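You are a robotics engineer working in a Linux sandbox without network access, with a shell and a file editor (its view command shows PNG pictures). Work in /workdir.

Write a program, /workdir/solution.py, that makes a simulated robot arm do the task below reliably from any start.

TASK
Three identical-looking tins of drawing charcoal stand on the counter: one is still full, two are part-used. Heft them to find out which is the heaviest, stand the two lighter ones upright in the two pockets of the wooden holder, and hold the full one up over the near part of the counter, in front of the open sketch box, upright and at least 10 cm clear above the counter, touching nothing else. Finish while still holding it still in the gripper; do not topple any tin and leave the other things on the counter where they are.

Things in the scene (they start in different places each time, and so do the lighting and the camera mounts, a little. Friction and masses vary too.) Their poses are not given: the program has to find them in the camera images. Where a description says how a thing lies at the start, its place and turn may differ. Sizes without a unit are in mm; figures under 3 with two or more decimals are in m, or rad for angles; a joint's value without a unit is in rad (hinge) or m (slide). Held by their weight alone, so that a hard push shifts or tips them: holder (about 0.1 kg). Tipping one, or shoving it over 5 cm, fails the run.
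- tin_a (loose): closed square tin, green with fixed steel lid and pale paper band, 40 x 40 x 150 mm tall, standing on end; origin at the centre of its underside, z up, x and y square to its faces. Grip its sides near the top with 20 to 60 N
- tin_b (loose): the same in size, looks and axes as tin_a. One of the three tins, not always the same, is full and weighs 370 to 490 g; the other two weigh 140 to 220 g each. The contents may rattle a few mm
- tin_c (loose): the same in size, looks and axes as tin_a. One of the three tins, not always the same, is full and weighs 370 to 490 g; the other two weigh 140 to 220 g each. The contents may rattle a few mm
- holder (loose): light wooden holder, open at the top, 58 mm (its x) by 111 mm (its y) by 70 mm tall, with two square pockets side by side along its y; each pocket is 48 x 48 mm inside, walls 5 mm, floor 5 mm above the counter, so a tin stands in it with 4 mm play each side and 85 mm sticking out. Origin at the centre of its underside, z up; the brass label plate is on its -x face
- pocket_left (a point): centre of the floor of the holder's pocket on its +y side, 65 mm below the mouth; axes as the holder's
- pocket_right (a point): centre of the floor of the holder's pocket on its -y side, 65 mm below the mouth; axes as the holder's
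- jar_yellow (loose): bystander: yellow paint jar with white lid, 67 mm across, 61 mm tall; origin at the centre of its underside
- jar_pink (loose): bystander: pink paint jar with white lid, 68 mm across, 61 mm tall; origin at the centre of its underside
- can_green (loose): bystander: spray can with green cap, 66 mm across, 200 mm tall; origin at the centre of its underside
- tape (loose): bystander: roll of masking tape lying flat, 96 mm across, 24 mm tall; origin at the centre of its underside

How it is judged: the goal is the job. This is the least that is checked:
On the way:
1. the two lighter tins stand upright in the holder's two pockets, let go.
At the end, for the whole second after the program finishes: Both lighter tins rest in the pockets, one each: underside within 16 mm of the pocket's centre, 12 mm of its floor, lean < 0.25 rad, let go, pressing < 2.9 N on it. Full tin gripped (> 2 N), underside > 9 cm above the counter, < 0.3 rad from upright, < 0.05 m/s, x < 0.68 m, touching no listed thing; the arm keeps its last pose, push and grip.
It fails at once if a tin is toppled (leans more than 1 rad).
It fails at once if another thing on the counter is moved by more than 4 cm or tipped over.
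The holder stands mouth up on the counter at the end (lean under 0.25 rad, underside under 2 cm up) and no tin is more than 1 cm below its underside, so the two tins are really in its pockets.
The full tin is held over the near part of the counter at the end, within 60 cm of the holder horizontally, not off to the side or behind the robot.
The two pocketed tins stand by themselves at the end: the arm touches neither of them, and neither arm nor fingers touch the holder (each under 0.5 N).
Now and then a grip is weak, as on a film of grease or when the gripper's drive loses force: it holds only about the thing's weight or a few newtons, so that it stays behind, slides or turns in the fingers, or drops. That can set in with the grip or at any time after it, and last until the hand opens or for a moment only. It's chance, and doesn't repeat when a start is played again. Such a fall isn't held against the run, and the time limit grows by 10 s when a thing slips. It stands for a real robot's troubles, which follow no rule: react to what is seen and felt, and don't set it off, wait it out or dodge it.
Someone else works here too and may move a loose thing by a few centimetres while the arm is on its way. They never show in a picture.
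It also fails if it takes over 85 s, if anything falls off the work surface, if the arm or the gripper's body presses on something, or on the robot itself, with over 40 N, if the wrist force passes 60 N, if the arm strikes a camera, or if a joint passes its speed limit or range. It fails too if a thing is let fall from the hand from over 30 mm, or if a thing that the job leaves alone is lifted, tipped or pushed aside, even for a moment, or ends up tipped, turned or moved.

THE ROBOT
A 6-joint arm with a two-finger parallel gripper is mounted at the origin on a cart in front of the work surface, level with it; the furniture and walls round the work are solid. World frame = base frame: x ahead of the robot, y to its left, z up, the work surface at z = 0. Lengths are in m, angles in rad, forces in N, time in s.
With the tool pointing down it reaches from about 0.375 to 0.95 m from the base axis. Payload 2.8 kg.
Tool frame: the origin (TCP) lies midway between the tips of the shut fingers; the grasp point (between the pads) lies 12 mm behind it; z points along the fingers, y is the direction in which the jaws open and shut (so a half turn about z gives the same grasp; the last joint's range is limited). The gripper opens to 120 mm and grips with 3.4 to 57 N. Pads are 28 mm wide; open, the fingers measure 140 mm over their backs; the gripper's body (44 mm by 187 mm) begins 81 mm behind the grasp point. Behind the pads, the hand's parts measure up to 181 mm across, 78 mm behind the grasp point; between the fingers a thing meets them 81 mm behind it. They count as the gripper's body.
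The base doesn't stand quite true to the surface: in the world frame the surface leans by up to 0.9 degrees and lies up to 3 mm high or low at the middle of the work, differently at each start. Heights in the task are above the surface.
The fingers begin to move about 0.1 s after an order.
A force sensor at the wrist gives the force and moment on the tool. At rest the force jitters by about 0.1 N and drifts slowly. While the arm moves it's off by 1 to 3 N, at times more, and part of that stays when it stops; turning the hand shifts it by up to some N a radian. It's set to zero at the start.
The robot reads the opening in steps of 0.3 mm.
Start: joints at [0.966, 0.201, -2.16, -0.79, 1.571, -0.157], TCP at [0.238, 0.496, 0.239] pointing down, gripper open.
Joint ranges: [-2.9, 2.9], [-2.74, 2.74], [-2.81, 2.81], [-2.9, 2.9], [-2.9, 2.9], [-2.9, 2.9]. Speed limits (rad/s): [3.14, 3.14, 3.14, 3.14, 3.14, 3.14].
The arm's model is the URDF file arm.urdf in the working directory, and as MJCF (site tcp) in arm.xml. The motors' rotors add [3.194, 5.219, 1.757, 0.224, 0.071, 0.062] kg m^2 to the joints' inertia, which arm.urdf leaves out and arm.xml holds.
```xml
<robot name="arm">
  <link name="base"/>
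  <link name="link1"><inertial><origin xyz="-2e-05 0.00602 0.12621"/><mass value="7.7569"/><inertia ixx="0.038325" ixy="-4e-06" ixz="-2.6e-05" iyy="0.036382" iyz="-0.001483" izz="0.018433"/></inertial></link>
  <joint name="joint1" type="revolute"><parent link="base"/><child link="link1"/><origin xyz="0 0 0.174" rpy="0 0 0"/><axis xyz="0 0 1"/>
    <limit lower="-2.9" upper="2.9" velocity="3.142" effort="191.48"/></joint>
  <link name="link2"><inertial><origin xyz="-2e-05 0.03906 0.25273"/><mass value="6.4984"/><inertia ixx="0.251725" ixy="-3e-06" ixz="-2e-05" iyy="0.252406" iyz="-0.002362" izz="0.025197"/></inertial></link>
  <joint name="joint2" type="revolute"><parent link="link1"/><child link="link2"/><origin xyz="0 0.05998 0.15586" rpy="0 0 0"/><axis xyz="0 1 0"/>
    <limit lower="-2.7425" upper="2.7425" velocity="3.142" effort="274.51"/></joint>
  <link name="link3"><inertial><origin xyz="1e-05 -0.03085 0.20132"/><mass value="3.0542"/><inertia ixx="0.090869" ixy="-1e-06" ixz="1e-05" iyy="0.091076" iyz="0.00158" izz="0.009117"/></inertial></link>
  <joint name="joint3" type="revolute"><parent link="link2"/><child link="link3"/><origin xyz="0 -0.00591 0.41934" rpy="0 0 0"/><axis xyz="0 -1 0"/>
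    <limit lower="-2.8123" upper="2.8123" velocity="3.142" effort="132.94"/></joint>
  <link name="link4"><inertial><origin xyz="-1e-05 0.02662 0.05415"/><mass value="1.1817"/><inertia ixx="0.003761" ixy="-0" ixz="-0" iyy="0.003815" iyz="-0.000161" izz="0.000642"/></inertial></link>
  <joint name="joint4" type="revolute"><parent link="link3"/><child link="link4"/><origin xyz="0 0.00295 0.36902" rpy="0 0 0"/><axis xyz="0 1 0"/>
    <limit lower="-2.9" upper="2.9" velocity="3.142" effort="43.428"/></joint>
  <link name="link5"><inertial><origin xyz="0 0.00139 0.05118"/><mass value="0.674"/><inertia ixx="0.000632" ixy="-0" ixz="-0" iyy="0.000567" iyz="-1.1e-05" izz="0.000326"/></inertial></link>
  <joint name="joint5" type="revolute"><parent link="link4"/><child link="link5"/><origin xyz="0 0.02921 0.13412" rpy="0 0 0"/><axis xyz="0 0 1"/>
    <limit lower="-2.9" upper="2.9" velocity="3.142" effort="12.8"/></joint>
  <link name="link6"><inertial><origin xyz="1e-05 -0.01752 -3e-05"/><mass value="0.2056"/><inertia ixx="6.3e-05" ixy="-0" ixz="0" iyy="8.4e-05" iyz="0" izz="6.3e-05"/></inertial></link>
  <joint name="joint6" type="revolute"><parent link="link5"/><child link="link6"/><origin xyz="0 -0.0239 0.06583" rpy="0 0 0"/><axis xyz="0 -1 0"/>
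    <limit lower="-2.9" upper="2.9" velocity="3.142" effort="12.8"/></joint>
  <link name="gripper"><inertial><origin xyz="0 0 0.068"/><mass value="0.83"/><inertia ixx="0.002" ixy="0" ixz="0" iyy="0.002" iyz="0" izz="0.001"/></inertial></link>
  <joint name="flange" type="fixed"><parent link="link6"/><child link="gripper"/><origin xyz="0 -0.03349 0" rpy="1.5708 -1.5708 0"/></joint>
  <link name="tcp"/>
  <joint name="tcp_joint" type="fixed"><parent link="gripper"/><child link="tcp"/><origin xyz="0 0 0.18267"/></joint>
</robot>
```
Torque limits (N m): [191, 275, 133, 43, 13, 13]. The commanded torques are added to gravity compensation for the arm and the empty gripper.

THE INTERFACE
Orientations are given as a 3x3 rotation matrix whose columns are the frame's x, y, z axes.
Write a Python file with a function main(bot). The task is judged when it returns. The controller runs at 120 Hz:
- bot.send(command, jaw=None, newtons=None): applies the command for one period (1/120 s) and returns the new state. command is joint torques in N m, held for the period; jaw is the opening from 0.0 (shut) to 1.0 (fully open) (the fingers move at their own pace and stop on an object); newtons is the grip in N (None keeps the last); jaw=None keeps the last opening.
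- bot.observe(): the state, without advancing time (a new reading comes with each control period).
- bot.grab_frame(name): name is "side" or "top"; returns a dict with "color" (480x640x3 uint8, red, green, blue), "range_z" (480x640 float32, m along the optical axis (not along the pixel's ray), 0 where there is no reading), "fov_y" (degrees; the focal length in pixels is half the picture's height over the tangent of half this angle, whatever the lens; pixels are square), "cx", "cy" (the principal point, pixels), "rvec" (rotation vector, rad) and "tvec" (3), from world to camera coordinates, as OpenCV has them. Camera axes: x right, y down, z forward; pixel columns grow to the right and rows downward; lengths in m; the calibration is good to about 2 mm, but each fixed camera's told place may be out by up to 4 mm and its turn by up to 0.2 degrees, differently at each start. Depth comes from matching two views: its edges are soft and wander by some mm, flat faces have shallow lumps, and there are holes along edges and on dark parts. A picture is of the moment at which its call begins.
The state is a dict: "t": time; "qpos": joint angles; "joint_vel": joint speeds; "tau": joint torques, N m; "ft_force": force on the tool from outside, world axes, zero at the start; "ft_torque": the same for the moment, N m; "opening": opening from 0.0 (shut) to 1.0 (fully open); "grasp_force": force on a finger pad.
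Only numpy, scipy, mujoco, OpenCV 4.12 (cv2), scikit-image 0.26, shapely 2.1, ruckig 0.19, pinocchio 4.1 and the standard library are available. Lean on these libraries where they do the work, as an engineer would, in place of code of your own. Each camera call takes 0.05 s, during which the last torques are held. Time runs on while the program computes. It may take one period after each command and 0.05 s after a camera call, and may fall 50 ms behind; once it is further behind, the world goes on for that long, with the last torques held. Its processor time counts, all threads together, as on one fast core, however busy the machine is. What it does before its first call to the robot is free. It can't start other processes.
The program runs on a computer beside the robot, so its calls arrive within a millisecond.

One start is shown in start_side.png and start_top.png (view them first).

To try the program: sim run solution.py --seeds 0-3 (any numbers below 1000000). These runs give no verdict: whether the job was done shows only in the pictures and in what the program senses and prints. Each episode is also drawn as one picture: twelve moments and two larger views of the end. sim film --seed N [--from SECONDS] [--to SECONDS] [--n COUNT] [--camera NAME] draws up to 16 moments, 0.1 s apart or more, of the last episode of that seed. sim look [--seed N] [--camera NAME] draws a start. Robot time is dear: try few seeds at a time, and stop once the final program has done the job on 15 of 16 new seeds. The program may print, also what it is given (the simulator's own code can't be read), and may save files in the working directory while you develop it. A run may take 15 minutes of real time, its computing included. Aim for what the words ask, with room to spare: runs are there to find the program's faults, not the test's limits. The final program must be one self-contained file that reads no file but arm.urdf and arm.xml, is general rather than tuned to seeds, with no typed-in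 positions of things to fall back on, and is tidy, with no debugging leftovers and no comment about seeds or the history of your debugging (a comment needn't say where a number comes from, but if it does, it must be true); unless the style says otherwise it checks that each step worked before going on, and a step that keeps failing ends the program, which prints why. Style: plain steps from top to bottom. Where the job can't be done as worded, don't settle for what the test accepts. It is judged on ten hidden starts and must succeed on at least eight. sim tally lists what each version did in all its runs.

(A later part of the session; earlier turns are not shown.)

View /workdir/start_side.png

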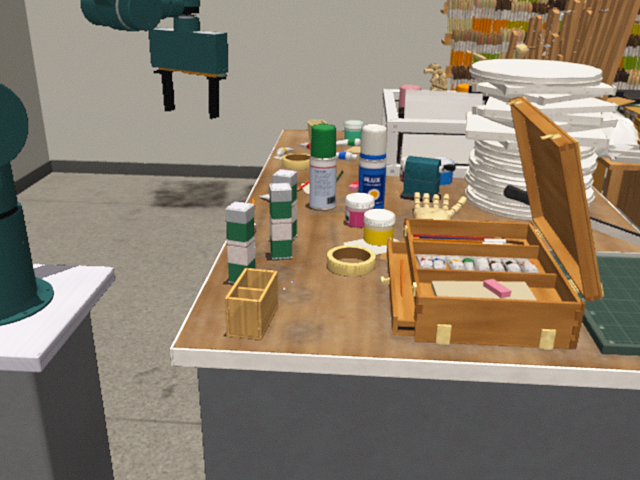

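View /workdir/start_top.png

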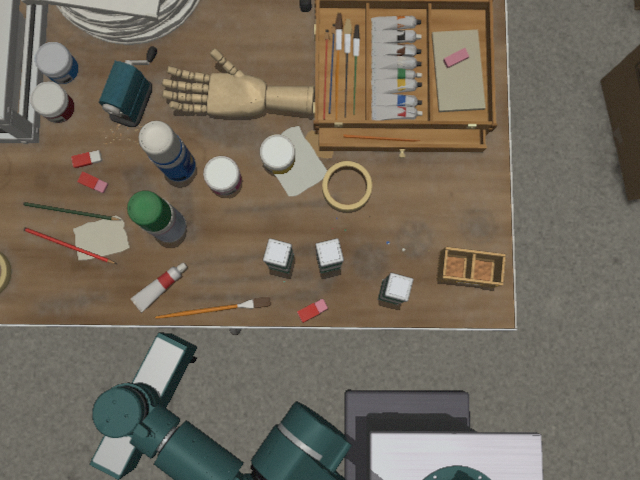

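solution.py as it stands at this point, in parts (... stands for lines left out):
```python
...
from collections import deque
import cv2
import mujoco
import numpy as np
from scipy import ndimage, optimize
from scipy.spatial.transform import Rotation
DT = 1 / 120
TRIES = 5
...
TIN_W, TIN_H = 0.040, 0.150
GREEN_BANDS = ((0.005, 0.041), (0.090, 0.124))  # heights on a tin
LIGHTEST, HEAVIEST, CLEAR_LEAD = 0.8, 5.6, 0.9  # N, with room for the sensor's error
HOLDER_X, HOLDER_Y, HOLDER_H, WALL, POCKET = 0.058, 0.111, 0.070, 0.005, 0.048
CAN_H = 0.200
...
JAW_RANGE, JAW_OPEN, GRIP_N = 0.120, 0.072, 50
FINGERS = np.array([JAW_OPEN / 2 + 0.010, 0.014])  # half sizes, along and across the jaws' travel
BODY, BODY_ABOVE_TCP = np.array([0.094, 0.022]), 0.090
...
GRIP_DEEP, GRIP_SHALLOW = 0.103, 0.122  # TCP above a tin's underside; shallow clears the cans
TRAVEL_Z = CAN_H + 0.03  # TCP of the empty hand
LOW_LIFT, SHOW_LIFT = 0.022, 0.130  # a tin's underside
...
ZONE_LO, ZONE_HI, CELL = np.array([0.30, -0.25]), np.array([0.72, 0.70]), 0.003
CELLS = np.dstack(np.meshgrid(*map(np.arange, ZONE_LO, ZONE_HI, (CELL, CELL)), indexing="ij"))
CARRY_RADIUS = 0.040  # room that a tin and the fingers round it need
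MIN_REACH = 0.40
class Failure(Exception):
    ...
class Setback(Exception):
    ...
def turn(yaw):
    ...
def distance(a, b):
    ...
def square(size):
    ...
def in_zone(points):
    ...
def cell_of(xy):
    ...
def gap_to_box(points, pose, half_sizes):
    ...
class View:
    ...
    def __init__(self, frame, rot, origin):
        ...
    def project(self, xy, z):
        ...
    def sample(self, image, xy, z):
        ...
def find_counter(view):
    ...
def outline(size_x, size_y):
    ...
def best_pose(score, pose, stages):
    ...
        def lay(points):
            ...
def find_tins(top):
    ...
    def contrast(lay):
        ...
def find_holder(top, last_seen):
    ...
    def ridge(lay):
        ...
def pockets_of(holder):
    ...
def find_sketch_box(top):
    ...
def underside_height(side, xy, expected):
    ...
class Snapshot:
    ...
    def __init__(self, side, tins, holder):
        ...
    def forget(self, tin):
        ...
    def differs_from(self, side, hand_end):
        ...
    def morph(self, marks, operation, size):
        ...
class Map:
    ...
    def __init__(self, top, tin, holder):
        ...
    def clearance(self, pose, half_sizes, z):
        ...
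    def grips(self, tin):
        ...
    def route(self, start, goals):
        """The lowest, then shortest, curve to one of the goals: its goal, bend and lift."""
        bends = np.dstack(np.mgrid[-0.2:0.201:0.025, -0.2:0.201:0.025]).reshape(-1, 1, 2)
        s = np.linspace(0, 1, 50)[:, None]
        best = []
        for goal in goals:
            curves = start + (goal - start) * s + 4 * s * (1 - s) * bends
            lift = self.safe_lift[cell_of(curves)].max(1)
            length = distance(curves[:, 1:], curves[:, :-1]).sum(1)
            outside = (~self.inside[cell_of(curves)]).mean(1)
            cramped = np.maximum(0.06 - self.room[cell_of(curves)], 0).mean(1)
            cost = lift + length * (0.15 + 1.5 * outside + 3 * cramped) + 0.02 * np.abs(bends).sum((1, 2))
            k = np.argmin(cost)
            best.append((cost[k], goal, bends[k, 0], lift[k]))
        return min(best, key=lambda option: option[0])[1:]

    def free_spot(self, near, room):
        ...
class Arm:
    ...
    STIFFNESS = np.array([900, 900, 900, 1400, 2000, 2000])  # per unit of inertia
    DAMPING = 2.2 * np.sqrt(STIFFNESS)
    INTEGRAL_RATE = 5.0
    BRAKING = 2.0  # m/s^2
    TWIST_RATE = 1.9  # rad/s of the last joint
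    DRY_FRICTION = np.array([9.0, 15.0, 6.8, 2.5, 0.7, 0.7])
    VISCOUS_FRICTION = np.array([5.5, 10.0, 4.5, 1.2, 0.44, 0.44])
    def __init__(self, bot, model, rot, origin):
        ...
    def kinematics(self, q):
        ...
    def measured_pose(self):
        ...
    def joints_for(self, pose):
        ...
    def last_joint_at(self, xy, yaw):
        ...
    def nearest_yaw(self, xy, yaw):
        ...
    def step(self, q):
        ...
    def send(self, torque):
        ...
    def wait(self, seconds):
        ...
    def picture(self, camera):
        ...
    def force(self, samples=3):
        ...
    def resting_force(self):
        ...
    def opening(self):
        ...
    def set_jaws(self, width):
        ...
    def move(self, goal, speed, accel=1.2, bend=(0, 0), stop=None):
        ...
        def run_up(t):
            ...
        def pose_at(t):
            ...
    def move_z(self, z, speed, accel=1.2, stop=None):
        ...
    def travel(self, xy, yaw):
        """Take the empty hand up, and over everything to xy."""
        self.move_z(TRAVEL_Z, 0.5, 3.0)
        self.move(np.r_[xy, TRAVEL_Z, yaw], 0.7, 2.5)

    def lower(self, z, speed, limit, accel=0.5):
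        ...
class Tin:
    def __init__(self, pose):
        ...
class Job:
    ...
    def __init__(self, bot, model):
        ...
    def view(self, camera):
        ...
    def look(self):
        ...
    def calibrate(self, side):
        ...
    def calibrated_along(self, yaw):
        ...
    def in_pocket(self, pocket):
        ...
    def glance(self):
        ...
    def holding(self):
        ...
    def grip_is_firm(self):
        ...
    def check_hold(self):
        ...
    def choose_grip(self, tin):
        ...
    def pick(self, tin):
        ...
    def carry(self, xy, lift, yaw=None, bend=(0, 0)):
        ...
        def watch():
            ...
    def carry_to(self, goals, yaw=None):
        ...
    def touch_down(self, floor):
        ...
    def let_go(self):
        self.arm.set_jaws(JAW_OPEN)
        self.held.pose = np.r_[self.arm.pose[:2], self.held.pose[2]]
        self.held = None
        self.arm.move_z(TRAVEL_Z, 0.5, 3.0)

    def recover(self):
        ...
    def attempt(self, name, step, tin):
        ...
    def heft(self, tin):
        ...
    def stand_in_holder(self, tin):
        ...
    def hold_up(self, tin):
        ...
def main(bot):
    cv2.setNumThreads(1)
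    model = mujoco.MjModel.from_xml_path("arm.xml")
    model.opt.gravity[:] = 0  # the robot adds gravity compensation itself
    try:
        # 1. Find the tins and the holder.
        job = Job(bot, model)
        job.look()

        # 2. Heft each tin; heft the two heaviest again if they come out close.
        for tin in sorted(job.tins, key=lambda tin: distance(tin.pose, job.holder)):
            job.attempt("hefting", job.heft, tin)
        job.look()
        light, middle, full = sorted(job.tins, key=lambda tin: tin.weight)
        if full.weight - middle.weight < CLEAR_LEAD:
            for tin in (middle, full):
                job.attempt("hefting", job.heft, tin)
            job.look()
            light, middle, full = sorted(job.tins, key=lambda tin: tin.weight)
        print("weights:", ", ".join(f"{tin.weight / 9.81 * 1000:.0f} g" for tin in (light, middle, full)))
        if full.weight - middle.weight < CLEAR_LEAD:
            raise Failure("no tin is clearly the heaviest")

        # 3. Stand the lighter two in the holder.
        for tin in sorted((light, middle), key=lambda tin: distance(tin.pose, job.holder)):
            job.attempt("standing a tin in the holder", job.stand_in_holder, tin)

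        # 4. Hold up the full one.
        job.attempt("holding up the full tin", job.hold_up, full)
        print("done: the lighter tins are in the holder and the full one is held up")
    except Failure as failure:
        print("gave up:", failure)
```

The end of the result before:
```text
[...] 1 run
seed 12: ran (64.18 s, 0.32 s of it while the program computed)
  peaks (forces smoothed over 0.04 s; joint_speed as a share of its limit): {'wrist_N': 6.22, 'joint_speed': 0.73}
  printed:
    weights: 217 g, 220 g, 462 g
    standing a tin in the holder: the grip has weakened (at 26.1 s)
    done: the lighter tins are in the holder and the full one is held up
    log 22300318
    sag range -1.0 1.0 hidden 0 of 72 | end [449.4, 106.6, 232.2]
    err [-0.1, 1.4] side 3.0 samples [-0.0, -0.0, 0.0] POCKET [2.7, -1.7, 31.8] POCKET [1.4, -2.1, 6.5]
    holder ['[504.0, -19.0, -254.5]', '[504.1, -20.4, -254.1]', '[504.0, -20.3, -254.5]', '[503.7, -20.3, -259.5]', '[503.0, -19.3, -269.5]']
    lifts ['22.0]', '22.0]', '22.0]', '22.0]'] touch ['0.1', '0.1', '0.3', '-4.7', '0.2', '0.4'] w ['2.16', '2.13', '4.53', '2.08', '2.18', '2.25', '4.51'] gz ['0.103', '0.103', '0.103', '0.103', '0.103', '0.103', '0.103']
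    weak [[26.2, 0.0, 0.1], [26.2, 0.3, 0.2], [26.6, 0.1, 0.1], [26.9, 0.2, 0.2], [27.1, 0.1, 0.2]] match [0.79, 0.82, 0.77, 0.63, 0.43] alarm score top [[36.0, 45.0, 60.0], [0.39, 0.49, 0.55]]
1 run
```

```bash
cd /workdir; python3 -c "
import pickle,numpy as np
for t in '22006070 22300318 21497194 21380276'.split():
    L=pickle.load(open('data/r_%s.pkl'%t,'rb'))[0]
    q=np.arctan2(L[:,6],L[:,5])-np.unwrap(L[:,8]);v=np.diff(q)/np.diff(L[:,0]);i=abs(v).argmax();print(t,L[i,0],L[i,1:5].round(3),v[i-12:i+8].round(2),np.diff(L[i-12:i+9,0]).round(2))"
```

```text
22006070 47.975 [ 0.364  0.362  0.23  -0.08 ] [-1.93 -1.91 -1.94 -1.94 -1.91 -1.93 -1.94 -1.92 -1.94 -1.94 -1.92 -1.94
 -1.95 -1.92 -1.94 -1.95 -1.92 -1.94 -1.94 -1.92] [0.01 0.01 0.01 0.01 0.01 0.01 0.01 0.01 0.01 0.01 0.01 0.01 0.01 0.01
 0.01 0.01 0.01 0.01 0.01 0.01]
22300318 21.55 [ 0.383  0.284  0.23  -0.653] [-1.97 -1.95 -1.97 -1.97 -1.95 -1.98 -1.98 -1.95 -1.98 -1.98 -1.96 -1.98
 -1.99 -1.96 -1.98 -1.97 -1.94 -1.94 -1.93 -1.87] [0.01 0.01 0.01 0.01 0.01 0.01 0.01 0.01 0.01 0.01 0.01 0.01 0.01 0.01
 0.01 0.01 0.01 0.01 0.01 0.01]
21497194 7.55 [ 0.432  0.207  0.23  -0.902] [1.74 1.75 1.81 1.83 1.83 1.87 1.88 1.87 1.9  1.91 1.89 1.91 1.91 1.88
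 1.9  1.9  1.88 1.9  1.9  1.87] [0.01 0.01 0.01 0.01 0.01 0.01 0.01 0.01 0.01 0.01 0.01 0.01 0.01 0.01
 0.01 0.01 0.01 0.01 0.01 0.01]
21380276 49.225 [ 0.338  0.438  0.23  -0.08 ] [-1.73 -1.74 -1.8  -1.83 -1.84 -1.89 -1.9  -1.9  -1.94 -1.94 -1.93 -1.95
 -1.96 -1.93 -1.95 -1.94 -1.91 -1.93 -1.92 -1.91] [0.01 0.01 0.01 0.01 0.01 0.01 0.01 0.01 0.01 0.01 0.01 0.01 0.01 0.01
 0.01 0.01 0.01 0.01 0.01 0.01]
```

```bash
cd /workdir; cat > t8.py <<'E'
exec(open('solution.py').read())
import pickle
m=mujoco.MjModel.from_xml_path('arm.xml')
for t in '22006070 22300318 21497194'.split():
    L=pickle.load(open('data/r_%s.pkl'%t,'rb'))[0]
    a=Arm.__new__(Arm);a.model=m;a.data=mujoco.MjData(m);a.rot=np.eye(3);a.origin=np.zeros(3);a.q=np.array([0.966, 0.201, -2.16, -0.79, 1.571, -0.157]);Q=[]
    for l in L:a.q=a.joints_for(l[1:5]);Q.append(a.q-l[17:23])
    Q=np.array(Q);v=abs(np.diff(Q,axis=0))/np.diff(L[:,0])[:,None];i=v.max(1).argmax();print(v.max(0).round(2),L[i,:5].round(3),Q.min(0).round(2),Q.max(0).round(2))
E
python3 t8.py
```

```text
[1.83 2.27 0.96 2.67 0.09 1.99] [ 3.3925e+01  4.0200e-01  3.2000e-02  1.5800e-01 -3.8400e-01] [-0.16 -0.16 -2.66 -1.52  1.57 -1.45] [ 0.96  0.62 -1.97 -0.76  1.57  1.07]
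[1.67 1.91 0.89 2.26 0.15 1.99] [28.017  0.435  0.102  0.162 -0.352] [-0.27 -0.05 -2.6  -1.44  1.57 -2.02] [ 0.96  0.68 -1.84 -0.71  1.57  0.76]
[1.63 1.98 0.96 2.35 0.09 1.99] [ 6.767  0.394  0.174  0.159 -0.492] [-0.16 -0.05 -2.58 -1.45  1.57 -0.87] [ 0.96  0.62 -1.97 -0.76  1.57  2.29]
```

```bash
cd /workdir; python3 - <<'E'
s=open('/workdir/solution.py').read()
def rep(a,b,n=1):
    global s
    assert s.count(a)==n,(a,s.count(a));s=s.replace(a,b)
rep("move_z(TRAVEL_Z, 0.5, 3.0)","move_z(TRAVEL_Z, 0.36, 2.8)",2)
rep("best.append((cost[k], goal,","best.append((cost[k] + 0.1 * ~self.inside[cell_of(goal)], goal,")
rep("""        if full.weight - middle.weight < CLEAR_LEAD:
            for""","""        if full.weight - middle.weight < CLEAR_LEAD:
            for""")
open('/workdir/solution.py','w').write(s)
E
sed -n 15,50p solution.py; sed -n '/^class Snapshot/,$p' solution.py; awk 'length>115' solution.py; wc -l solution.py
```

```text
DT = 1 / 120
TRIES = 5

# The things
TIN_W, TIN_H = 0.040, 0.150
GREEN_BANDS = ((0.005, 0.041), (0.090, 0.124))  # heights on a tin
LIGHTEST, HEAVIEST, CLEAR_LEAD = 0.8, 5.6, 0.9  # N, with room for the sensor's error
HOLDER_X, HOLDER_Y, HOLDER_H, WALL, POCKET = 0.058, 0.111, 0.070, 0.005, 0.048
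CAN_H = 0.200

# The hand
JAW_RANGE, JAW_OPEN, GRIP_N = 0.120, 0.072, 50
FINGERS = np.array([JAW_OPEN / 2 + 0.010, 0.014])  # half sizes, along and across the jaws' travel
BODY, BODY_ABOVE_TCP = np.array([0.094, 0.022]), 0.090

# Heights
GRIP_DEEP, GRIP_SHALLOW = 0.103, 0.122  # TCP above a tin's underside; shallow clears the cans
TRAVEL_Z = CAN_H + 0.03  # TCP of the empty hand
LOW_LIFT, SHOW_LIFT = 0.022, 0.130  # a tin's underside

# Maps of the near part of the counter
ZONE_LO, ZONE_HI, CELL = np.array([0.30, -0.25]), np.array([0.72, 0.70]), 0.003
CELLS = np.dstack(np.meshgrid(*map(np.arange, ZONE_LO, ZONE_HI, (CELL, CELL)), indexing="ij"))
CARRY_RADIUS = 0.040  # room that a tin and the fingers round it need
MIN_REACH = 0.40


class Failure(Exception):
    """The job cannot go on."""


class Setback(Exception):
    """A step went wrong and can be tried again."""


def turn(yaw):
class Snapshot:
    """The faces of the standing things in a side view, without their edges, where depth wanders."""

    def __init__(self, side, tins, holder):
        depth = np.nan_to_num(side.depth)
        smooth = cv2.morphologyEx(depth, cv2.MORPH_GRADIENT, square(5)) < 0.025
        self.faces = smooth & in_zone(side.cloud) & (side.height > 0.02) & (side.height < CAN_H - 0.01)
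        self.depth, self.points = depth[self.faces], side.cloud[self.faces]
        self.things = [distance(self.points, tin) < 0.04 for tin in tins]
        self.things.append(gap_to_box(self.points[:, :2], holder, (HOLDER_X / 2, HOLDER_Y / 2)) < 0.012)

    def forget(self, tin):
        """Stop watching a tin that the robot is about to shift."""
        self.depth[distance(self.points, tin) < 0.045] = np.nan

    def differs_from(self, side, hand_end):
        """Whether a thing has left its place. hand_end is the lowest point of the hand or its load."""
        change, seen = side.depth[self.faces] - self.depth, side.cloud[self.faces]
        on_hand = (distance(seen, hand_end) < 0.065) & (seen[:, 2] > hand_end[2] - 0.015)
        covered = (change < -0.06) | on_hand & (change < -0.01)
        visible = np.isfinite(change) & ~self.morph(covered, cv2.MORPH_DILATE, 9)
        moved = self.morph(visible & (np.abs(change) > 0.009), cv2.MORPH_OPEN, 3)
        score = max(moved[thing].sum() / (20 + 0.1 * visible[thing].sum()) for thing in self.things)
        return moved.sum() > 300 or score > 1

    def morph(self, marks, operation, size):
        """Apply a morphological operation to marks on the faces."""
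        image = np.zeros(self.faces.shape, np.uint8)
        image[self.faces] = marks
        return cv2.morphologyEx(image, operation, square(size))[self.faces] > 0


# ---------------------------------------------------------------- planning

class Map:
    """Heights of what stands round one tin, from the top view."""

    def __init__(self, top, tin, holder):
        corners = tin[:2] + TIN_W / 2 * np.array([[1, 1], [1, -1], [-1, -1], [-1, 1]]) @ turn(tin[2]).T
        hull = cv2.convexHull(np.vstack([top.project(corners, z)[0] for z in (0, TIN_H)]).astype(np.int32))
        own = cv2.dilate(cv2.fillConvexPoly(np.zeros(top.depth.shape, np.uint8), hull, 1), square(15)) > 0
        zone = in_zone(top.cloud) & (top.height < CAN_H + 0.02)
        points = top.cloud[zone & ~own & (top.height > 0.010)]
        self.height = np.zeros(CELLS.shape[:2], np.float32)
        np.maximum.at(self.height, cell_of(points[:, :2]), points[:, 2])
        self.height[cv2.medianBlur(self.height, 3) == 0] = 0
        footprint = gap_to_box(CELLS, holder, (HOLDER_X / 2, HOLDER_Y / 2)) == 0
        self.height[footprint] = np.maximum(self.height[footprint], HOLDER_H)

        counter = np.zeros(CELLS.shape[:2], np.uint8)
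        counter[cell_of(top.cloud[zone & (np.abs(top.height) < 0.01)][:, :2])] = 1
        counter = cv2.morphologyEx(counter, cv2.MORPH_OPEN, square(2))
        cv2.fillConvexPoly(counter, cv2.convexHull(cv2.findNonZero(counter)), 1)
        self.inside = (ndimage.distance_transform_edt(counter) * CELL > 0.035) & (
            np.linalg.norm(CELLS, axis=-1) > MIN_REACH)
        self.room = ndimage.distance_transform_edt(self.height == 0) * CELL
        disc = cv2.getStructuringElement(cv2.MORPH_ELLIPSE, (2 * round(CARRY_RADIUS / CELL) + 1,) * 2)
        self.safe_lift = np.maximum(cv2.dilate(self.height, disc) + 0.02, LOW_LIFT)

    def clearance(self, pose, half_sizes, z):
        """Sideways gap between a rectangle at height z and the things that reach up to it."""
        return gap_to_box(CELLS[self.height > z - 0.01], pose, half_sizes).min(initial=1.0)

    def grips(self, tin):
        """The (jaw direction, TCP height) pairs that have room round them, the roomiest first."""
        options = []
        for yaw in (tin[2], tin[2] + np.pi / 2):
            pose = np.r_[tin[:2], yaw]
            body = self.clearance(pose, BODY, GRIP_DEEP + BODY_ABOVE_TCP)
            fingers = self.clearance(pose, FINGERS, GRIP_DEEP)
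            if fingers > 0.003:
                options.append((min(fingers, body + 0.01), yaw, GRIP_DEEP if body > 0.025 else GRIP_SHALLOW))
        if not options:
            raise Failure("there is no room for the fingers round a tin")
        options.sort(reverse=True)
        return [option[1:] for option in options if option[0] >= min(options[0][0], 0.02)]

    def route(self, start, goals):
        """The lowest, then shortest, curve to one of the goals: its goal, bend and lift."""
        bends = np.dstack(np.mgrid[-0.2:0.201:0.025, -0.2:0.201:0.025]).reshape(-1, 1, 2)
        s = np.linspace(0, 1, 50)[:, None]
        best = []
        for goal in goals:
            curves = start + (goal - start) * s + 4 * s * (1 - s) * bends
            lift = self.safe_lift[cell_of(curves)].max(1)
            length = distance(curves[:, 1:], curves[:, :-1]).sum(1)
            outside = (~self.inside[cell_of(curves)]).mean(1)
            cramped = np.maximum(0.06 - self.room[cell_of(curves)], 0).mean(1)
            cost = lift + length * (0.15 + 1.5 * outside + 3 * cramped) + 0.02 * np.abs(bends).sum((1, 2))
            k = np.argmin(cost)
            best.append((cost[k] + 0.1 * ~self.inside[cell_of(goal)], goal, bends[k, 0], lift[k]))
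        return min(best, key=lambda option: option[0])[1:]

    def free_spot(self, near, room):
        """The spot of bare counter nearest to a point that has about the given room round it."""
        cost = distance(CELLS, near) + 5 * np.maximum(room - self.room, 0) + ~self.inside
        return CELLS.reshape(-1, 2)[np.argmin(cost)]


# ---------------------------------------------------------------- moving

class Arm:
    """Computed-torque control of the hand along paths in the counter frame."""

    STIFFNESS = np.array([900, 900, 900, 1400, 2000, 2000])  # per unit of inertia
    DAMPING = 2.2 * np.sqrt(STIFFNESS)
    INTEGRAL_RATE = 5.0
    BRAKING = 2.0  # m/s^2
    TWIST_RATE = 1.9  # rad/s of the last joint
    DRY_FRICTION = np.array([9.0, 15.0, 6.8, 2.5, 0.7, 0.7])
    VISCOUS_FRICTION = np.array([5.5, 10.0, 4.5, 1.2, 0.44, 0.44])

    def __init__(self, bot, model, rot, origin):
        self.bot, self.model, self.data = bot, model, mujoco.MjData(model)
        self.rot, self.origin = rot, origin
        self.state = bot.observe()
        self.q, self.dq, self.integral = self.state["qpos"].copy(), np.zeros(6), np.zeros(6)
        self.torques, self.forces = deque(maxlen=6), deque(maxlen=24)
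        self.jaw = JAW_OPEN
        self.pose = self.measured_pose()
        start, square_to_counter = self.q, self.joints_for(self.pose)
        for s in np.linspace(0, 1, 30):
            self.step(start + (square_to_counter - start) * s * s * (3 - 2 * s))

    def kinematics(self, q):
        self.data.qpos[:] = q
        mujoco.mj_kinematics(self.model, self.data)
        mujoco.mj_comPos(self.model, self.data)
        jacobian = np.zeros((6, 6))
        mujoco.mj_jacSite(self.model, self.data, jacobian[:3], jacobian[3:], 0)
        return self.data.site_xpos[0], self.data.site_xmat[0].reshape(3, 3), jacobian

    def measured_pose(self):
        point, axes, _ = self.kinematics(self.state["qpos"])
        jaws = axes[:, 1] @ self.rot
        return np.r_[(point - self.origin) @ self.rot, np.arctan2(jaws[1], jaws[0])]

    def joints_for(self, pose):
        c, s = np.cos(pose[3]), np.sin(pose[3])
        goal_axes = self.rot @ np.array([[-s, c, 0], [c, s, 0], [0, 0, -1]])
        goal_point = self.rot @ pose[:3] + self.origin
        q = self.q
        for _ in range(3):
            point, axes, jacobian = self.kinematics(q)
            error = np.r_[goal_point - point, Rotation.from_matrix(goal_axes @ axes.T).as_rotvec()]
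            q = q + np.linalg.solve(jacobian, error)
        return q

    def last_joint_at(self, xy, yaw):
        """About where the last joint will be with the hand at xy and yaw."""
        swing = np.arctan2(xy[1], xy[0]) - np.arctan2(self.pose[1], self.pose[0])
        return self.q[5] + swing - (yaw - self.pose[3])

    def nearest_yaw(self, xy, yaw):
        """Of the half turns of yaw, the nearest one that keeps the last joint in range at xy."""
        yaws = yaw + np.pi * np.arange(-3, 4)
        yaws = yaws[np.abs(self.last_joint_at(xy, yaws)) < 2.6]
        return yaws[np.argmin(np.abs(yaws - self.pose[3]))]

    def step(self, q):
        """Head for the joint position q during one control period."""
        dq = (q - self.q) / DT
        error = self.q - self.state["qpos"]
        self.integral += self.INTEGRAL_RATE * DT * error
        self.data.qpos[:], self.data.qvel[:] = self.state["qpos"], dq
        self.data.qacc[:] = (np.clip((dq - self.dq) / DT, -20, 20) + self.STIFFNESS * (error + self.integral)
                             + self.DAMPING * ((dq + self.dq) / 2 - self.state["joint_vel"]))
        mujoco.mj_inverse(self.model, self.data)
        self.q, self.dq = q, dq
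        self.send(self.data.qfrc_inverse + self.DRY_FRICTION * np.tanh(dq / 0.004) + self.VISCOUS_FRICTION * dq)

    def send(self, torque):
        self.torques.append(torque)
        self.state = self.bot.send(torque, self.jaw / JAW_RANGE, GRIP_N)
        self.forces.append(self.state["ft_force"])

    def wait(self, seconds):
        for _ in range(round(seconds / DT)):
            self.step(self.q)

    def picture(self, camera):
        """A camera frame. The torques are held meanwhile, so at rest they are smoothed first."""
        if not self.dq.any():
            self.send(np.mean(self.torques, axis=0))
        frame = self.bot.grab_frame(camera)
        self.state = self.bot.observe()
        return frame

    def force(self, samples=3):
        return np.mean(list(self.forces)[-samples:], axis=0)

    def resting_force(self):
        self.wait(0.15 + self.forces.maxlen * DT)
        return self.force(self.forces.maxlen)

    def opening(self):
        return self.state["opening"] * JAW_RANGE

    def set_jaws(self, width):
        """Bring the jaws to a width gently, so that they centre a tin without knocking it."""
        for jaw in np.linspace(self.opening(), width, 30):
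            self.jaw = jaw
            self.step(self.q)
        self.wait(0.12)

    def move(self, goal, speed, accel=1.2, bend=(0, 0), stop=None):
        """Go to a hand pose, straight or bent sideways. If stop() says so on the way, brake and
        return False. stop may take pictures: the path goes by the clock."""
        start, span, bend = self.pose, np.asarray(goal) - self.pose, np.r_[bend, 0, 0]
        twist = abs(self.last_joint_at(goal, goal[3]) - self.q[5])
        length = max(np.linalg.norm(span[:3]) + 2 * np.linalg.norm(bend), twist * speed / self.TWIST_RATE)
        if length < 1e-4:
            return True
        speed = min(speed, np.sqrt(length * accel * 2 / np.pi), length / 0.16)
        ramp, slow_at = max(np.pi / 2 * speed / accel, 0.16), length / speed

        def run_up(t):
            u = min(max(t, 0), ramp)
            return speed * (u / 2 - ramp / (2 * np.pi) * np.sin(np.pi * u / ramp) + max(t - ramp, 0))

        def pose_at(t):
            s = (run_up(t) - run_up(t - slow_at)) / length
            return start + span * s + 4 * s * (1 - s) * bend

        clock, rate, stopped = 0.0, 1.0, False
        while clock < slow_at + ramp and rate > 0:
            clock += rate * DT
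            self.pose = pose_at(clock)
            self.step(self.joints_for(self.pose))
            if stop and not stopped:
                before = self.state["t"]
                stopped = stop()
                if self.state["t"] > before:
                    clock += self.state["t"] - before
                    self.pose = pose_at(clock)
                    self.q = self.joints_for(self.pose)
                    self.dq = (self.q - self.joints_for(pose_at(clock - DT))) / DT
            if stopped:
                rate -= self.BRAKING * DT / speed
        self.step(self.q)
        return not stopped

    def move_z(self, z, speed, accel=1.2, stop=None):
        return self.move(np.r_[self.pose[:2], z, self.pose[3]], speed, accel, stop=stop)

    def travel(self, xy, yaw):
        """Take the empty hand up, and over everything to xy."""
        self.move_z(TRAVEL_Z, 0.36, 2.8)
        self.move(np.r_[xy, TRAVEL_Z, yaw], 0.7, 2.5)

    def lower(self, z, speed, limit, accel=0.5):
        """Go down to z unless the upward force passes a limit first; return whether it did."""
        touched = not self.move_z(z, speed, accel, stop=lambda: self.force(2)[2] > limit)
        if touched:
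            self.move_z(self.measured_pose()[2], 0.05)
        return touched


# ---------------------------------------------------------------- the job

class Tin:
    def __init__(self, pose):
        self.pose = pose
        self.weight = None
        self.released_at = None  # hand pose at which it was stood on the counter since the last look


class Job:
    """What is known of the scene, and the steps that act on it."""

    def __init__(self, bot, model):
        self.rot, self.origin = find_counter(View(bot.grab_frame("top"), np.eye(3), np.zeros(3)))
        self.arm = Arm(bot, model, self.rot, self.origin)
        self.lookout = self.arm.pose[:2]  # at its start the arm hides nothing

        self.tins, self.holder, self.top, self.snapshot = [], None, None, None  # as of the last look

        self.top_error = np.zeros(2)  # where the top camera sees things, less where they are
        self.error_samples = []  # a direction and top_error along it
        self.side_error = None  # the same for heights in the side camera

        self.held, self.map, self.grip_z, self.tare = None, None, None, None  # set by pick()
        self.slid, self.next_picture = 0.0, 0.0

    # Looking

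    def view(self, camera):
        error = np.r_[self.top_error, 0] if camera == "top" else np.zeros(3)
        return View(self.arm.picture(camera), self.rot, self.origin + self.rot @ error)

    def look(self):
        """Take the empty hand out of the way and find the tins and the holder."""
        arm = self.arm
        last_joint = arm.last_joint_at(self.lookout, arm.pose[3])
        arm.travel(self.lookout, arm.pose[3] + last_joint - np.clip(last_joint, -2.0, 2.0))
        for _ in range(TRIES):
            arm.wait(0.15)
            side, self.top = self.view("side"), self.view("top")
            poses, holder = find_tins(self.top), find_holder(self.top, self.holder)
            if len(poses) == 3 and holder is not None:
                break
        else:
            raise Failure("the holder is not to be seen" if len(poses) == 3
                          else f"{len(poses)} upright tins are to be seen, not 3")
        self.holder, self.snapshot = holder, Snapshot(side, poses, holder)
        self.tins = self.tins or [Tin(pose) for pose in poses]
        gaps = distance(np.array([tin.pose for tin in self.tins])[:, None], np.array(poses))
        for tin, k in zip(self.tins, optimize.linear_sum_assignment(gaps ** 2)[1]):
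            tin.pose = poses[k]
        self.calibrate(side)

    def calibrate(self, side):
        """The jaws leave a tin centred on the TCP, which shows the top camera's error along them.
        Tins that stand on the counter show the side camera's error in height."""
        for tin in self.tins:
            hand, tin.released_at = tin.released_at, None
            if hand is not None and distance(tin.pose, hand) < 0.012:
                jaws = turn(hand[3])[:, 0]
                self.error_samples.append((*jaws, jaws @ (tin.pose[:2] - hand[:2] + self.top_error)))
        if self.error_samples:
            jaws, seen = np.hsplit(np.array(self.error_samples), [2])
            error = np.linalg.solve(jaws.T @ jaws + 0.02 * np.eye(2), jaws.T @ seen[:, 0])
            for pose in [tin.pose for tin in self.tins] + [self.holder]:
                pose[:2] -= error - self.top_error
            self.top_error = error
            self.top = self.view("top")
        if self.side_error is None:
            heights = [underside_height(side, tin.pose[:2], 0.0) for tin in self.tins]
            self.side_error = np.median([h for h in heights if h is not None] or [0.0])

    def calibrated_along(self, yaw):
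        """How well the top camera's error is measured in a direction: 1 for each grip along it."""
        yaws = [np.arctan2(y, x) for x, y, _ in self.error_samples]
        yaws += [tin.released_at[3] for tin in self.tins if tin.released_at is not None]
        return np.sum(np.cos(yaw - np.array(yaws)) ** 2)

    def in_pocket(self, pocket):
        """The tin that stands in a pocket, if any."""
        return next((tin for tin in self.tins if distance(tin.pose, pocket) < 0.016), None)

    def glance(self):
        """From the side: check that the scene is as at the last look, and see how far a held tin has slid."""
        hand = self.arm.measured_pose()
        hand_end = hand[:3] - [0, 0, self.grip_z if self.held else 0]
        side = self.view("side")
        if self.held:
            seen = underside_height(side, hand[:2], hand_end[2] + self.side_error)
            if seen is not None:
                self.slid = hand_end[2] + self.side_error - seen
        if self.snapshot.differs_from(side, hand_end):
            raise Setback("something on the counter has been moved")

    # Handling a tin

    def holding(self):
        return abs(self.arm.opening() - TIN_W) < 0.003

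    def grip_is_firm(self):
        return self.holding() and self.arm.state["grasp_force"] > 0.94 * GRIP_N

    def check_hold(self):
        """Raise a Setback unless the tin sits in the hand as it was gripped and the scene is unchanged."""
        if not self.grip_is_firm():
            raise Setback("the grip has weakened" if self.holding() else "the tin has left the fingers")
        if np.linalg.norm(self.arm.force() - self.tare) > self.held.weight + 8:
            raise Setback("the tin has run into something")
        if self.arm.state["t"] >= self.next_picture or not self.arm.dq.any():
            self.next_picture = self.arm.state["t"] + 0.16
            self.glance()
            if abs(self.slid) > 0.007:
                raise Setback(f"the tin has slid {self.slid * 1000:.0f} mm in the fingers")

    def choose_grip(self, tin):
        """Prefer a deep grip and a small turn, but a new direction while the calibration lacks one."""
        lacking = min(map(self.calibrated_along, np.linspace(0, np.pi, 12))) < 0.3
        turn_from = self.arm.pose[3] if tin.weight is None else self.holder[2]
        return min(self.map.grips(tin.pose),
                   key=lambda grip: 3 * lacking * self.calibrated_along(grip[0]) + (grip[1] != GRIP_DEEP)
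                   + 0.3 * abs(np.sin(grip[0] - turn_from)))

    def pick(self, tin):
        """Grip a tin, lift it just clear of the counter and return the weight felt."""
        arm = self.arm
        self.map = Map(self.top, tin.pose, self.holder)
        yaw, self.grip_z = self.choose_grip(tin)
        arm.wait(0.05)
        arm.travel(tin.pose[:2], arm.nearest_yaw(tin.pose, yaw))
        arm.move_z(TIN_H + 0.025, 0.3, 2.5)
        self.glance()
        if arm.lower(self.grip_z, 0.14, arm.force(24)[2] + 8, 1.2):
            raise Setback("the hand came down on something")
        self.glance()
        self.tare = arm.resting_force()

        self.held, self.slid = tin, 0.0
        self.snapshot.forget(tin.pose)
        for _ in range(TRIES):
            arm.set_jaws(TIN_W - 0.008)
            arm.jaw = 0.0
            arm.wait(0.15)
            if not self.holding():
                raise Setback(f"the jaws shut to {arm.opening() * 1000:.0f} mm, not on a tin")
            if arm.move_z(self.grip_z + LOW_LIFT, 0.06, 0.35, stop=lambda: not self.grip_is_firm()):
                break
            if arm.pose[2] > self.grip_z + 0.004:
                raise Setback("the grip has weakened")
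            print(f"the grip is weak, gripping again (at {arm.state['t']:.1f} s)")
            self.touch_down(0.0)
            arm.set_jaws(JAW_OPEN)
            arm.move_z(self.grip_z, 0.05)
        else:
            raise Setback("the grip stays weak")

        weight = self.tare[2] - arm.resting_force()[2]
        if not LIGHTEST < weight < HEAVIEST or abs(weight - (tin.weight or weight)) > 1.1:
            raise Setback(f"the tin hangs with {weight:.1f} N, which is not its weight")
        return weight

    def carry(self, xy, lift, yaw=None, bend=(0, 0)):
        """Move the held tin to where its underside is lift up; stop as soon as check_hold objects."""
        trouble = []

        def watch():
            try:
                self.check_hold()
            except Setback as setback:
                trouble.append(setback)
            return bool(trouble)

        goal = np.r_[xy, lift + self.grip_z, self.arm.pose[3] if yaw is None else yaw]
        if not self.arm.move(goal, 0.18, 0.8, bend, watch):
            raise trouble[0]

    def carry_to(self, goals, yaw=None):
        """Take the held tin to one of the goals, round the other things and as low as they allow."""
        goal, bend, lift = self.map.route(self.arm.pose[:2], goals)
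        self.carry(self.arm.pose[:2], lift)
        self.carry(goal, lift, None if yaw is None else self.arm.nearest_yaw(goal, yaw), bend)

    def touch_down(self, floor):
        """Lower the held tin until it stands; return how much too early it landed, None if it didn't."""
        arm, standing = self.arm, floor + self.grip_z
        lowest_hang = TIN_H - self.grip_z  # how far a tin can slide before it leaves the fingers
        for above, speed, push in ((lowest_hang + 0.005, 0.2, 5), (0.004, 0.07, 3)):
            if arm.pose[2] > standing + above + 0.002:
                if arm.lower(standing + above, speed, self.tare[2] + push, 0.3 + 4 * speed):
                    break
        landed = arm.lower(standing - 0.006, 0.02, self.tare[2] + 1)
        return arm.pose[2] - standing if landed else None

    def let_go(self):
        self.arm.set_jaws(JAW_OPEN)
        self.held.pose = np.r_[self.arm.pose[:2], self.held.pose[2]]
        self.held = None
        self.arm.move_z(TRAVEL_Z, 0.36, 2.8)

    def recover(self):
        """Stand whatever is still in the hand on bare counter, and look again."""
        arm = self.arm
        if self.held:
            here = arm.pose[:2]
            clear = self.map.room[cell_of(here)] > 0.03 or distance(self.held.pose, here) < 0.005
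            if self.holding() and not clear:
                spot, bend, lift = self.map.route(here, [self.map.free_spot(here, 0.06)])
                arm.move_z(max(arm.pose[2], lift + self.grip_z + max(self.slid, 0)), 0.18)
                arm.move(np.r_[spot, arm.pose[2:]], 0.18, 0.8, bend)
            if self.holding():
                self.touch_down(0.0)
            self.let_go()
        self.look()

    def attempt(self, name, step, tin):
        for _ in range(TRIES):
            try:
                return step(tin)
            except Setback as setback:
                print(f"{name}: {setback} (at {self.arm.state['t']:.1f} s)")
                self.recover()
        raise Failure(f"{name} went wrong {TRIES} times")

    # The steps

    def heft(self, tin):
        """Weigh a tin. The weight counts only if the tin lands at the height at which it was lifted."""
        tin.weight = None
        weight = self.pick(tin)
        early = self.touch_down(0.0)
        if early is None or abs(early) > 0.005:
            raise Setback("the tin slid in the fingers while it was weighed")
        tin.weight, tin.released_at = weight, self.arm.measured_pose()
        self.let_go()

    def stand_in_holder(self, tin):
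        """Stand a tin in a free pocket, the right one first, with the jaws across the holder."""
        arm, pockets = self.arm, pockets_of(self.holder)
        if tin in map(self.in_pocket, pockets):
            return
        pocket = next(pocket for pocket in pockets if not self.in_pocket(pocket))
        beside = [pocket[:2] + turn(pocket[2]) @ [x, 0] for x in (-0.08, 0.08)]
        beside.append(self.holder[:2] + turn(pocket[2]) @ [0, HOLDER_Y / 2 + 0.05])

        self.pick(tin)
        self.carry_to(beside, pocket[2])
        self.carry(arm.pose[:2], max(HOLDER_H + 0.02, arm.pose[2] - self.grip_z))

        # From here on the pocket is the nearest safe place for a slipping tin.
        arm.move(np.r_[pocket[:2], arm.pose[2:]], 0.2, 0.9)
        self.glance()
        rim = self.grip_z + HOLDER_H
        if arm.lower(rim + 0.006, 0.08, self.tare[2] + 4) or arm.lower(rim - 0.010, 0.035, self.tare[2] + 2.5):
            raise Setback("the tin came down on the holder's rim")
        self.glance()
        if self.slid < -0.007:
            raise Setback("the tin stays on the holder's rim")
        early = self.touch_down(WALL)
        if early is not None and early > max(self.slid, 0) + 0.02:
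            raise Setback("the tin sticks in the pocket")
        self.let_go()

        self.look()
        if tin not in map(self.in_pocket, pockets_of(self.holder)):
            raise Setback("the tin is not in a pocket")

    def hold_up(self, tin):
        """Hold a tin up over bare counter in front of the sketch box."""
        front = find_sketch_box(self.top)
        self.pick(tin)
        self.carry_to([self.map.free_spot(front - [0.2, 0], 0.075)])
        self.carry(self.arm.pose[:2], SHOW_LIFT)
        self.arm.wait(0.3)
        self.check_hold()


def main(bot):
    cv2.setNumThreads(1)
    model = mujoco.MjModel.from_xml_path("arm.xml")
    model.opt.gravity[:] = 0  # the robot adds gravity compensation itself
    try:
        # 1. Find the tins and the holder.
        job = Job(bot, model)
        job.look()

        # 2. Heft each tin; heft the two heaviest again if they come out close.
        for tin in sorted(job.tins, key=lambda tin: distance(tin.pose, job.holder)):
            job.attempt("hefting", job.heft, tin)
        job.look()
        light, middle, full = sorted(job.tins, key=lambda tin: tin.weight)
        if full.weight - middle.weight < CLEAR_LEAD:
            for tin in (middle, full):
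                job.attempt("hefting", job.heft, tin)
            job.look()
            light, middle, full = sorted(job.tins, key=lambda tin: tin.weight)
        print("weights:", ", ".join(f"{tin.weight / 9.81 * 1000:.0f} g" for tin in (light, middle, full)))
        if full.weight - middle.weight < CLEAR_LEAD:
            raise Failure("no tin is clearly the heaviest")

        # 3. Stand the lighter two in the holder.
        for tin in sorted((light, middle), key=lambda tin: distance(tin.pose, job.holder)):
            job.attempt("standing a tin in the holder", job.stand_in_holder, tin)

        # 4. Hold up the full one.
        job.attempt("holding up the full tin", job.hold_up, full)
        print("done: the lighter tins are in the holder and the full one is held up")
    except Failure as failure:
        print("gave up:", failure)
809 solution.py
```

```bash
cd /workdir; python3 - <<'E'
s=open('/workdir/solution.py').read()
def rep(a,b,n=1):
    global s
    assert s.count(a)==n,(a,s.count(a));s=s.replace(a,b)
rep("        beside.append(self.holder[:2]","        if not self.in_pocket(pockets[1]):\n            beside.append(self.holder[:2]")
rep("0.7, 0.7])\n","0.7, 0.7])  # N m\n");rep("0.44, 0.44])\n","0.44, 0.44])  # N m s\n")
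rep('''        self.move_z(TRAVEL_Z, 0.36, 2.8)
''','''        self.rise()
''')
rep('''    def travel(self''','''    def rise(self):
        self.move_z(TRAVEL_Z, 0.36, 2.8)

    def travel(self''')
rep("self.arm.move_z(TRAVEL_Z, 0.36, 2.8)","self.arm.rise()")
rep("        def run_up(t):\n",'        def run_up(t):\n            """Distance covered when the speed rises as a half cosine and then stays."""\n')
rep('''        """Go to a hand pose, straight''','''        """Go to a hand pose, straight''')
open('/workdir/solution.py','w').write(s)
E
sim run solution.py --seeds 100-107
```

```text
seed 100: ran (60.96 s, 0.23 s of it while the program computed)
  peaks (forces smoothed over 0.04 s; joint_speed as a share of its limit): {'wrist_N': 5.61, 'joint_speed': 0.62}
  printed:
    the grip is weak, gripping again (at 16.3 s)
    weights: 195 g, 221 g, 414 g
    the grip is weak, gripping again (at 25.3 s)
    the grip is weak, gripping again (at 53.6 s)
    done: the lighter tins are in the holder and the full one is held up
seed 101: ran (54.58 s, 0.24 s of it while the program computed)
  peaks (forces smoothed over 0.04 s; joint_speed as a share of its limit): {'wrist_N': 5.87, 'joint_speed': 0.66}
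  printed:
    weights: 149 g, 197 g, 436 g
    done: the lighter tins are in the holder and the full one is held up
seed 102: ran (58.89 s, 0.3 s of it while the program computed)
  peaks (forces smoothed over 0.04 s; joint_speed as a share of its limit): {'wrist_N': 5.74, 'joint_speed': 0.64}; upsets: ['holder was moved 26 mm at 2.9 s']
  printed:
    hefting: something on the counter has been moved (at 3.4 s)
    weights: 150 g, 177 g, 427 g
    done: the lighter tins are in the holder and the full one is held up
seed 103: ran (60.69 s, 0.35 s of it while the program computed)
  peaks (forces smoothed over 0.04 s; joint_speed as a share of its limit): {'wrist_N': 5.85, 'joint_speed': 0.64}; upsets: ['holder was moved 18 mm at 2.4 s']
  printed:
    hefting: something on the counter has been moved (at 2.6 s)
    the grip is weak, gripping again (at 19.9 s)
    weights: 148 g, 176 g, 448 g
    done: the lighter tins are in the holder and the full one is held up
seed 104: ran (66.02 s, 0.29 s of it while the program computed)
  peaks (forces smoothed over 0.04 s; joint_speed as a share of its limit): {'wrist_N': 6.25, 'joint_speed': 0.66}
  printed:
    weights: 204 g, 208 g, 453 g
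    the grip is weak, gripping again (at 23.6 s)
    holding up the full tin: the grip has weakened (at 55.4 s)
    done: the lighter tins are in the holder and the full one is held up
seed 105: ran (67.72 s, 0.39 s of it while the program computed)
  peaks (forces smoothed over 0.04 s; joint_speed as a share of its limit): {'wrist_N': 8.38, 'joint_speed': 0.63}; upsets: ['holder was moved 29 mm at 2.5 s']
  printed:
    hefting: something on the counter has been moved (at 2.6 s)
    weights: 205 g, 234 g, 446 g
    holding up the full tin: the grip has weakened (at 57.0 s)
    done: the lighter tins are in the holder and the full one is held up
seed 106: ran (56.13 s, 0.24 s of it while the program computed)
  peaks (forces smoothed over 0.04 s; joint_speed as a share of its limit): {'wrist_N': 6.2, 'joint_speed': 0.59}
  printed:
    the grip is weak, gripping again (at 16.4 s)
    weights: 163 g, 212 g, 442 g
    done: the lighter tins are in the holder and the full one is held up
seed 107: ran (55.71 s, 0.24 s of it while the program computed)
  peaks (forces smoothed over 0.04 s; joint_speed as a share of its limit): {'wrist_N': 5.93, 'joint_speed': 0.64}
  printed:
    weights: 191 g, 202 g, 448 g
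    done: the lighter tins are in the holder and the full one is held up
seed 100 drawn, picture: /workdir/pics/film_53_100.png
seed 101 drawn, picture: /workdir/pics/film_53_101.png
seed 102 drawn, picture: /workdir/pics/film_53_102.png
seed 103 drawn, picture: /workdir/pics/film_53_103.png
seed 104 drawn, picture: /workdir/pics/film_53_104.png
seed 105 drawn, picture: /workdir/pics/film_53_105.png
seed 106 drawn, picture: /workdir/pics/film_53_106.png
seed 107 drawn, picture: /workdir/pics/film_53_107.png
8 run
```

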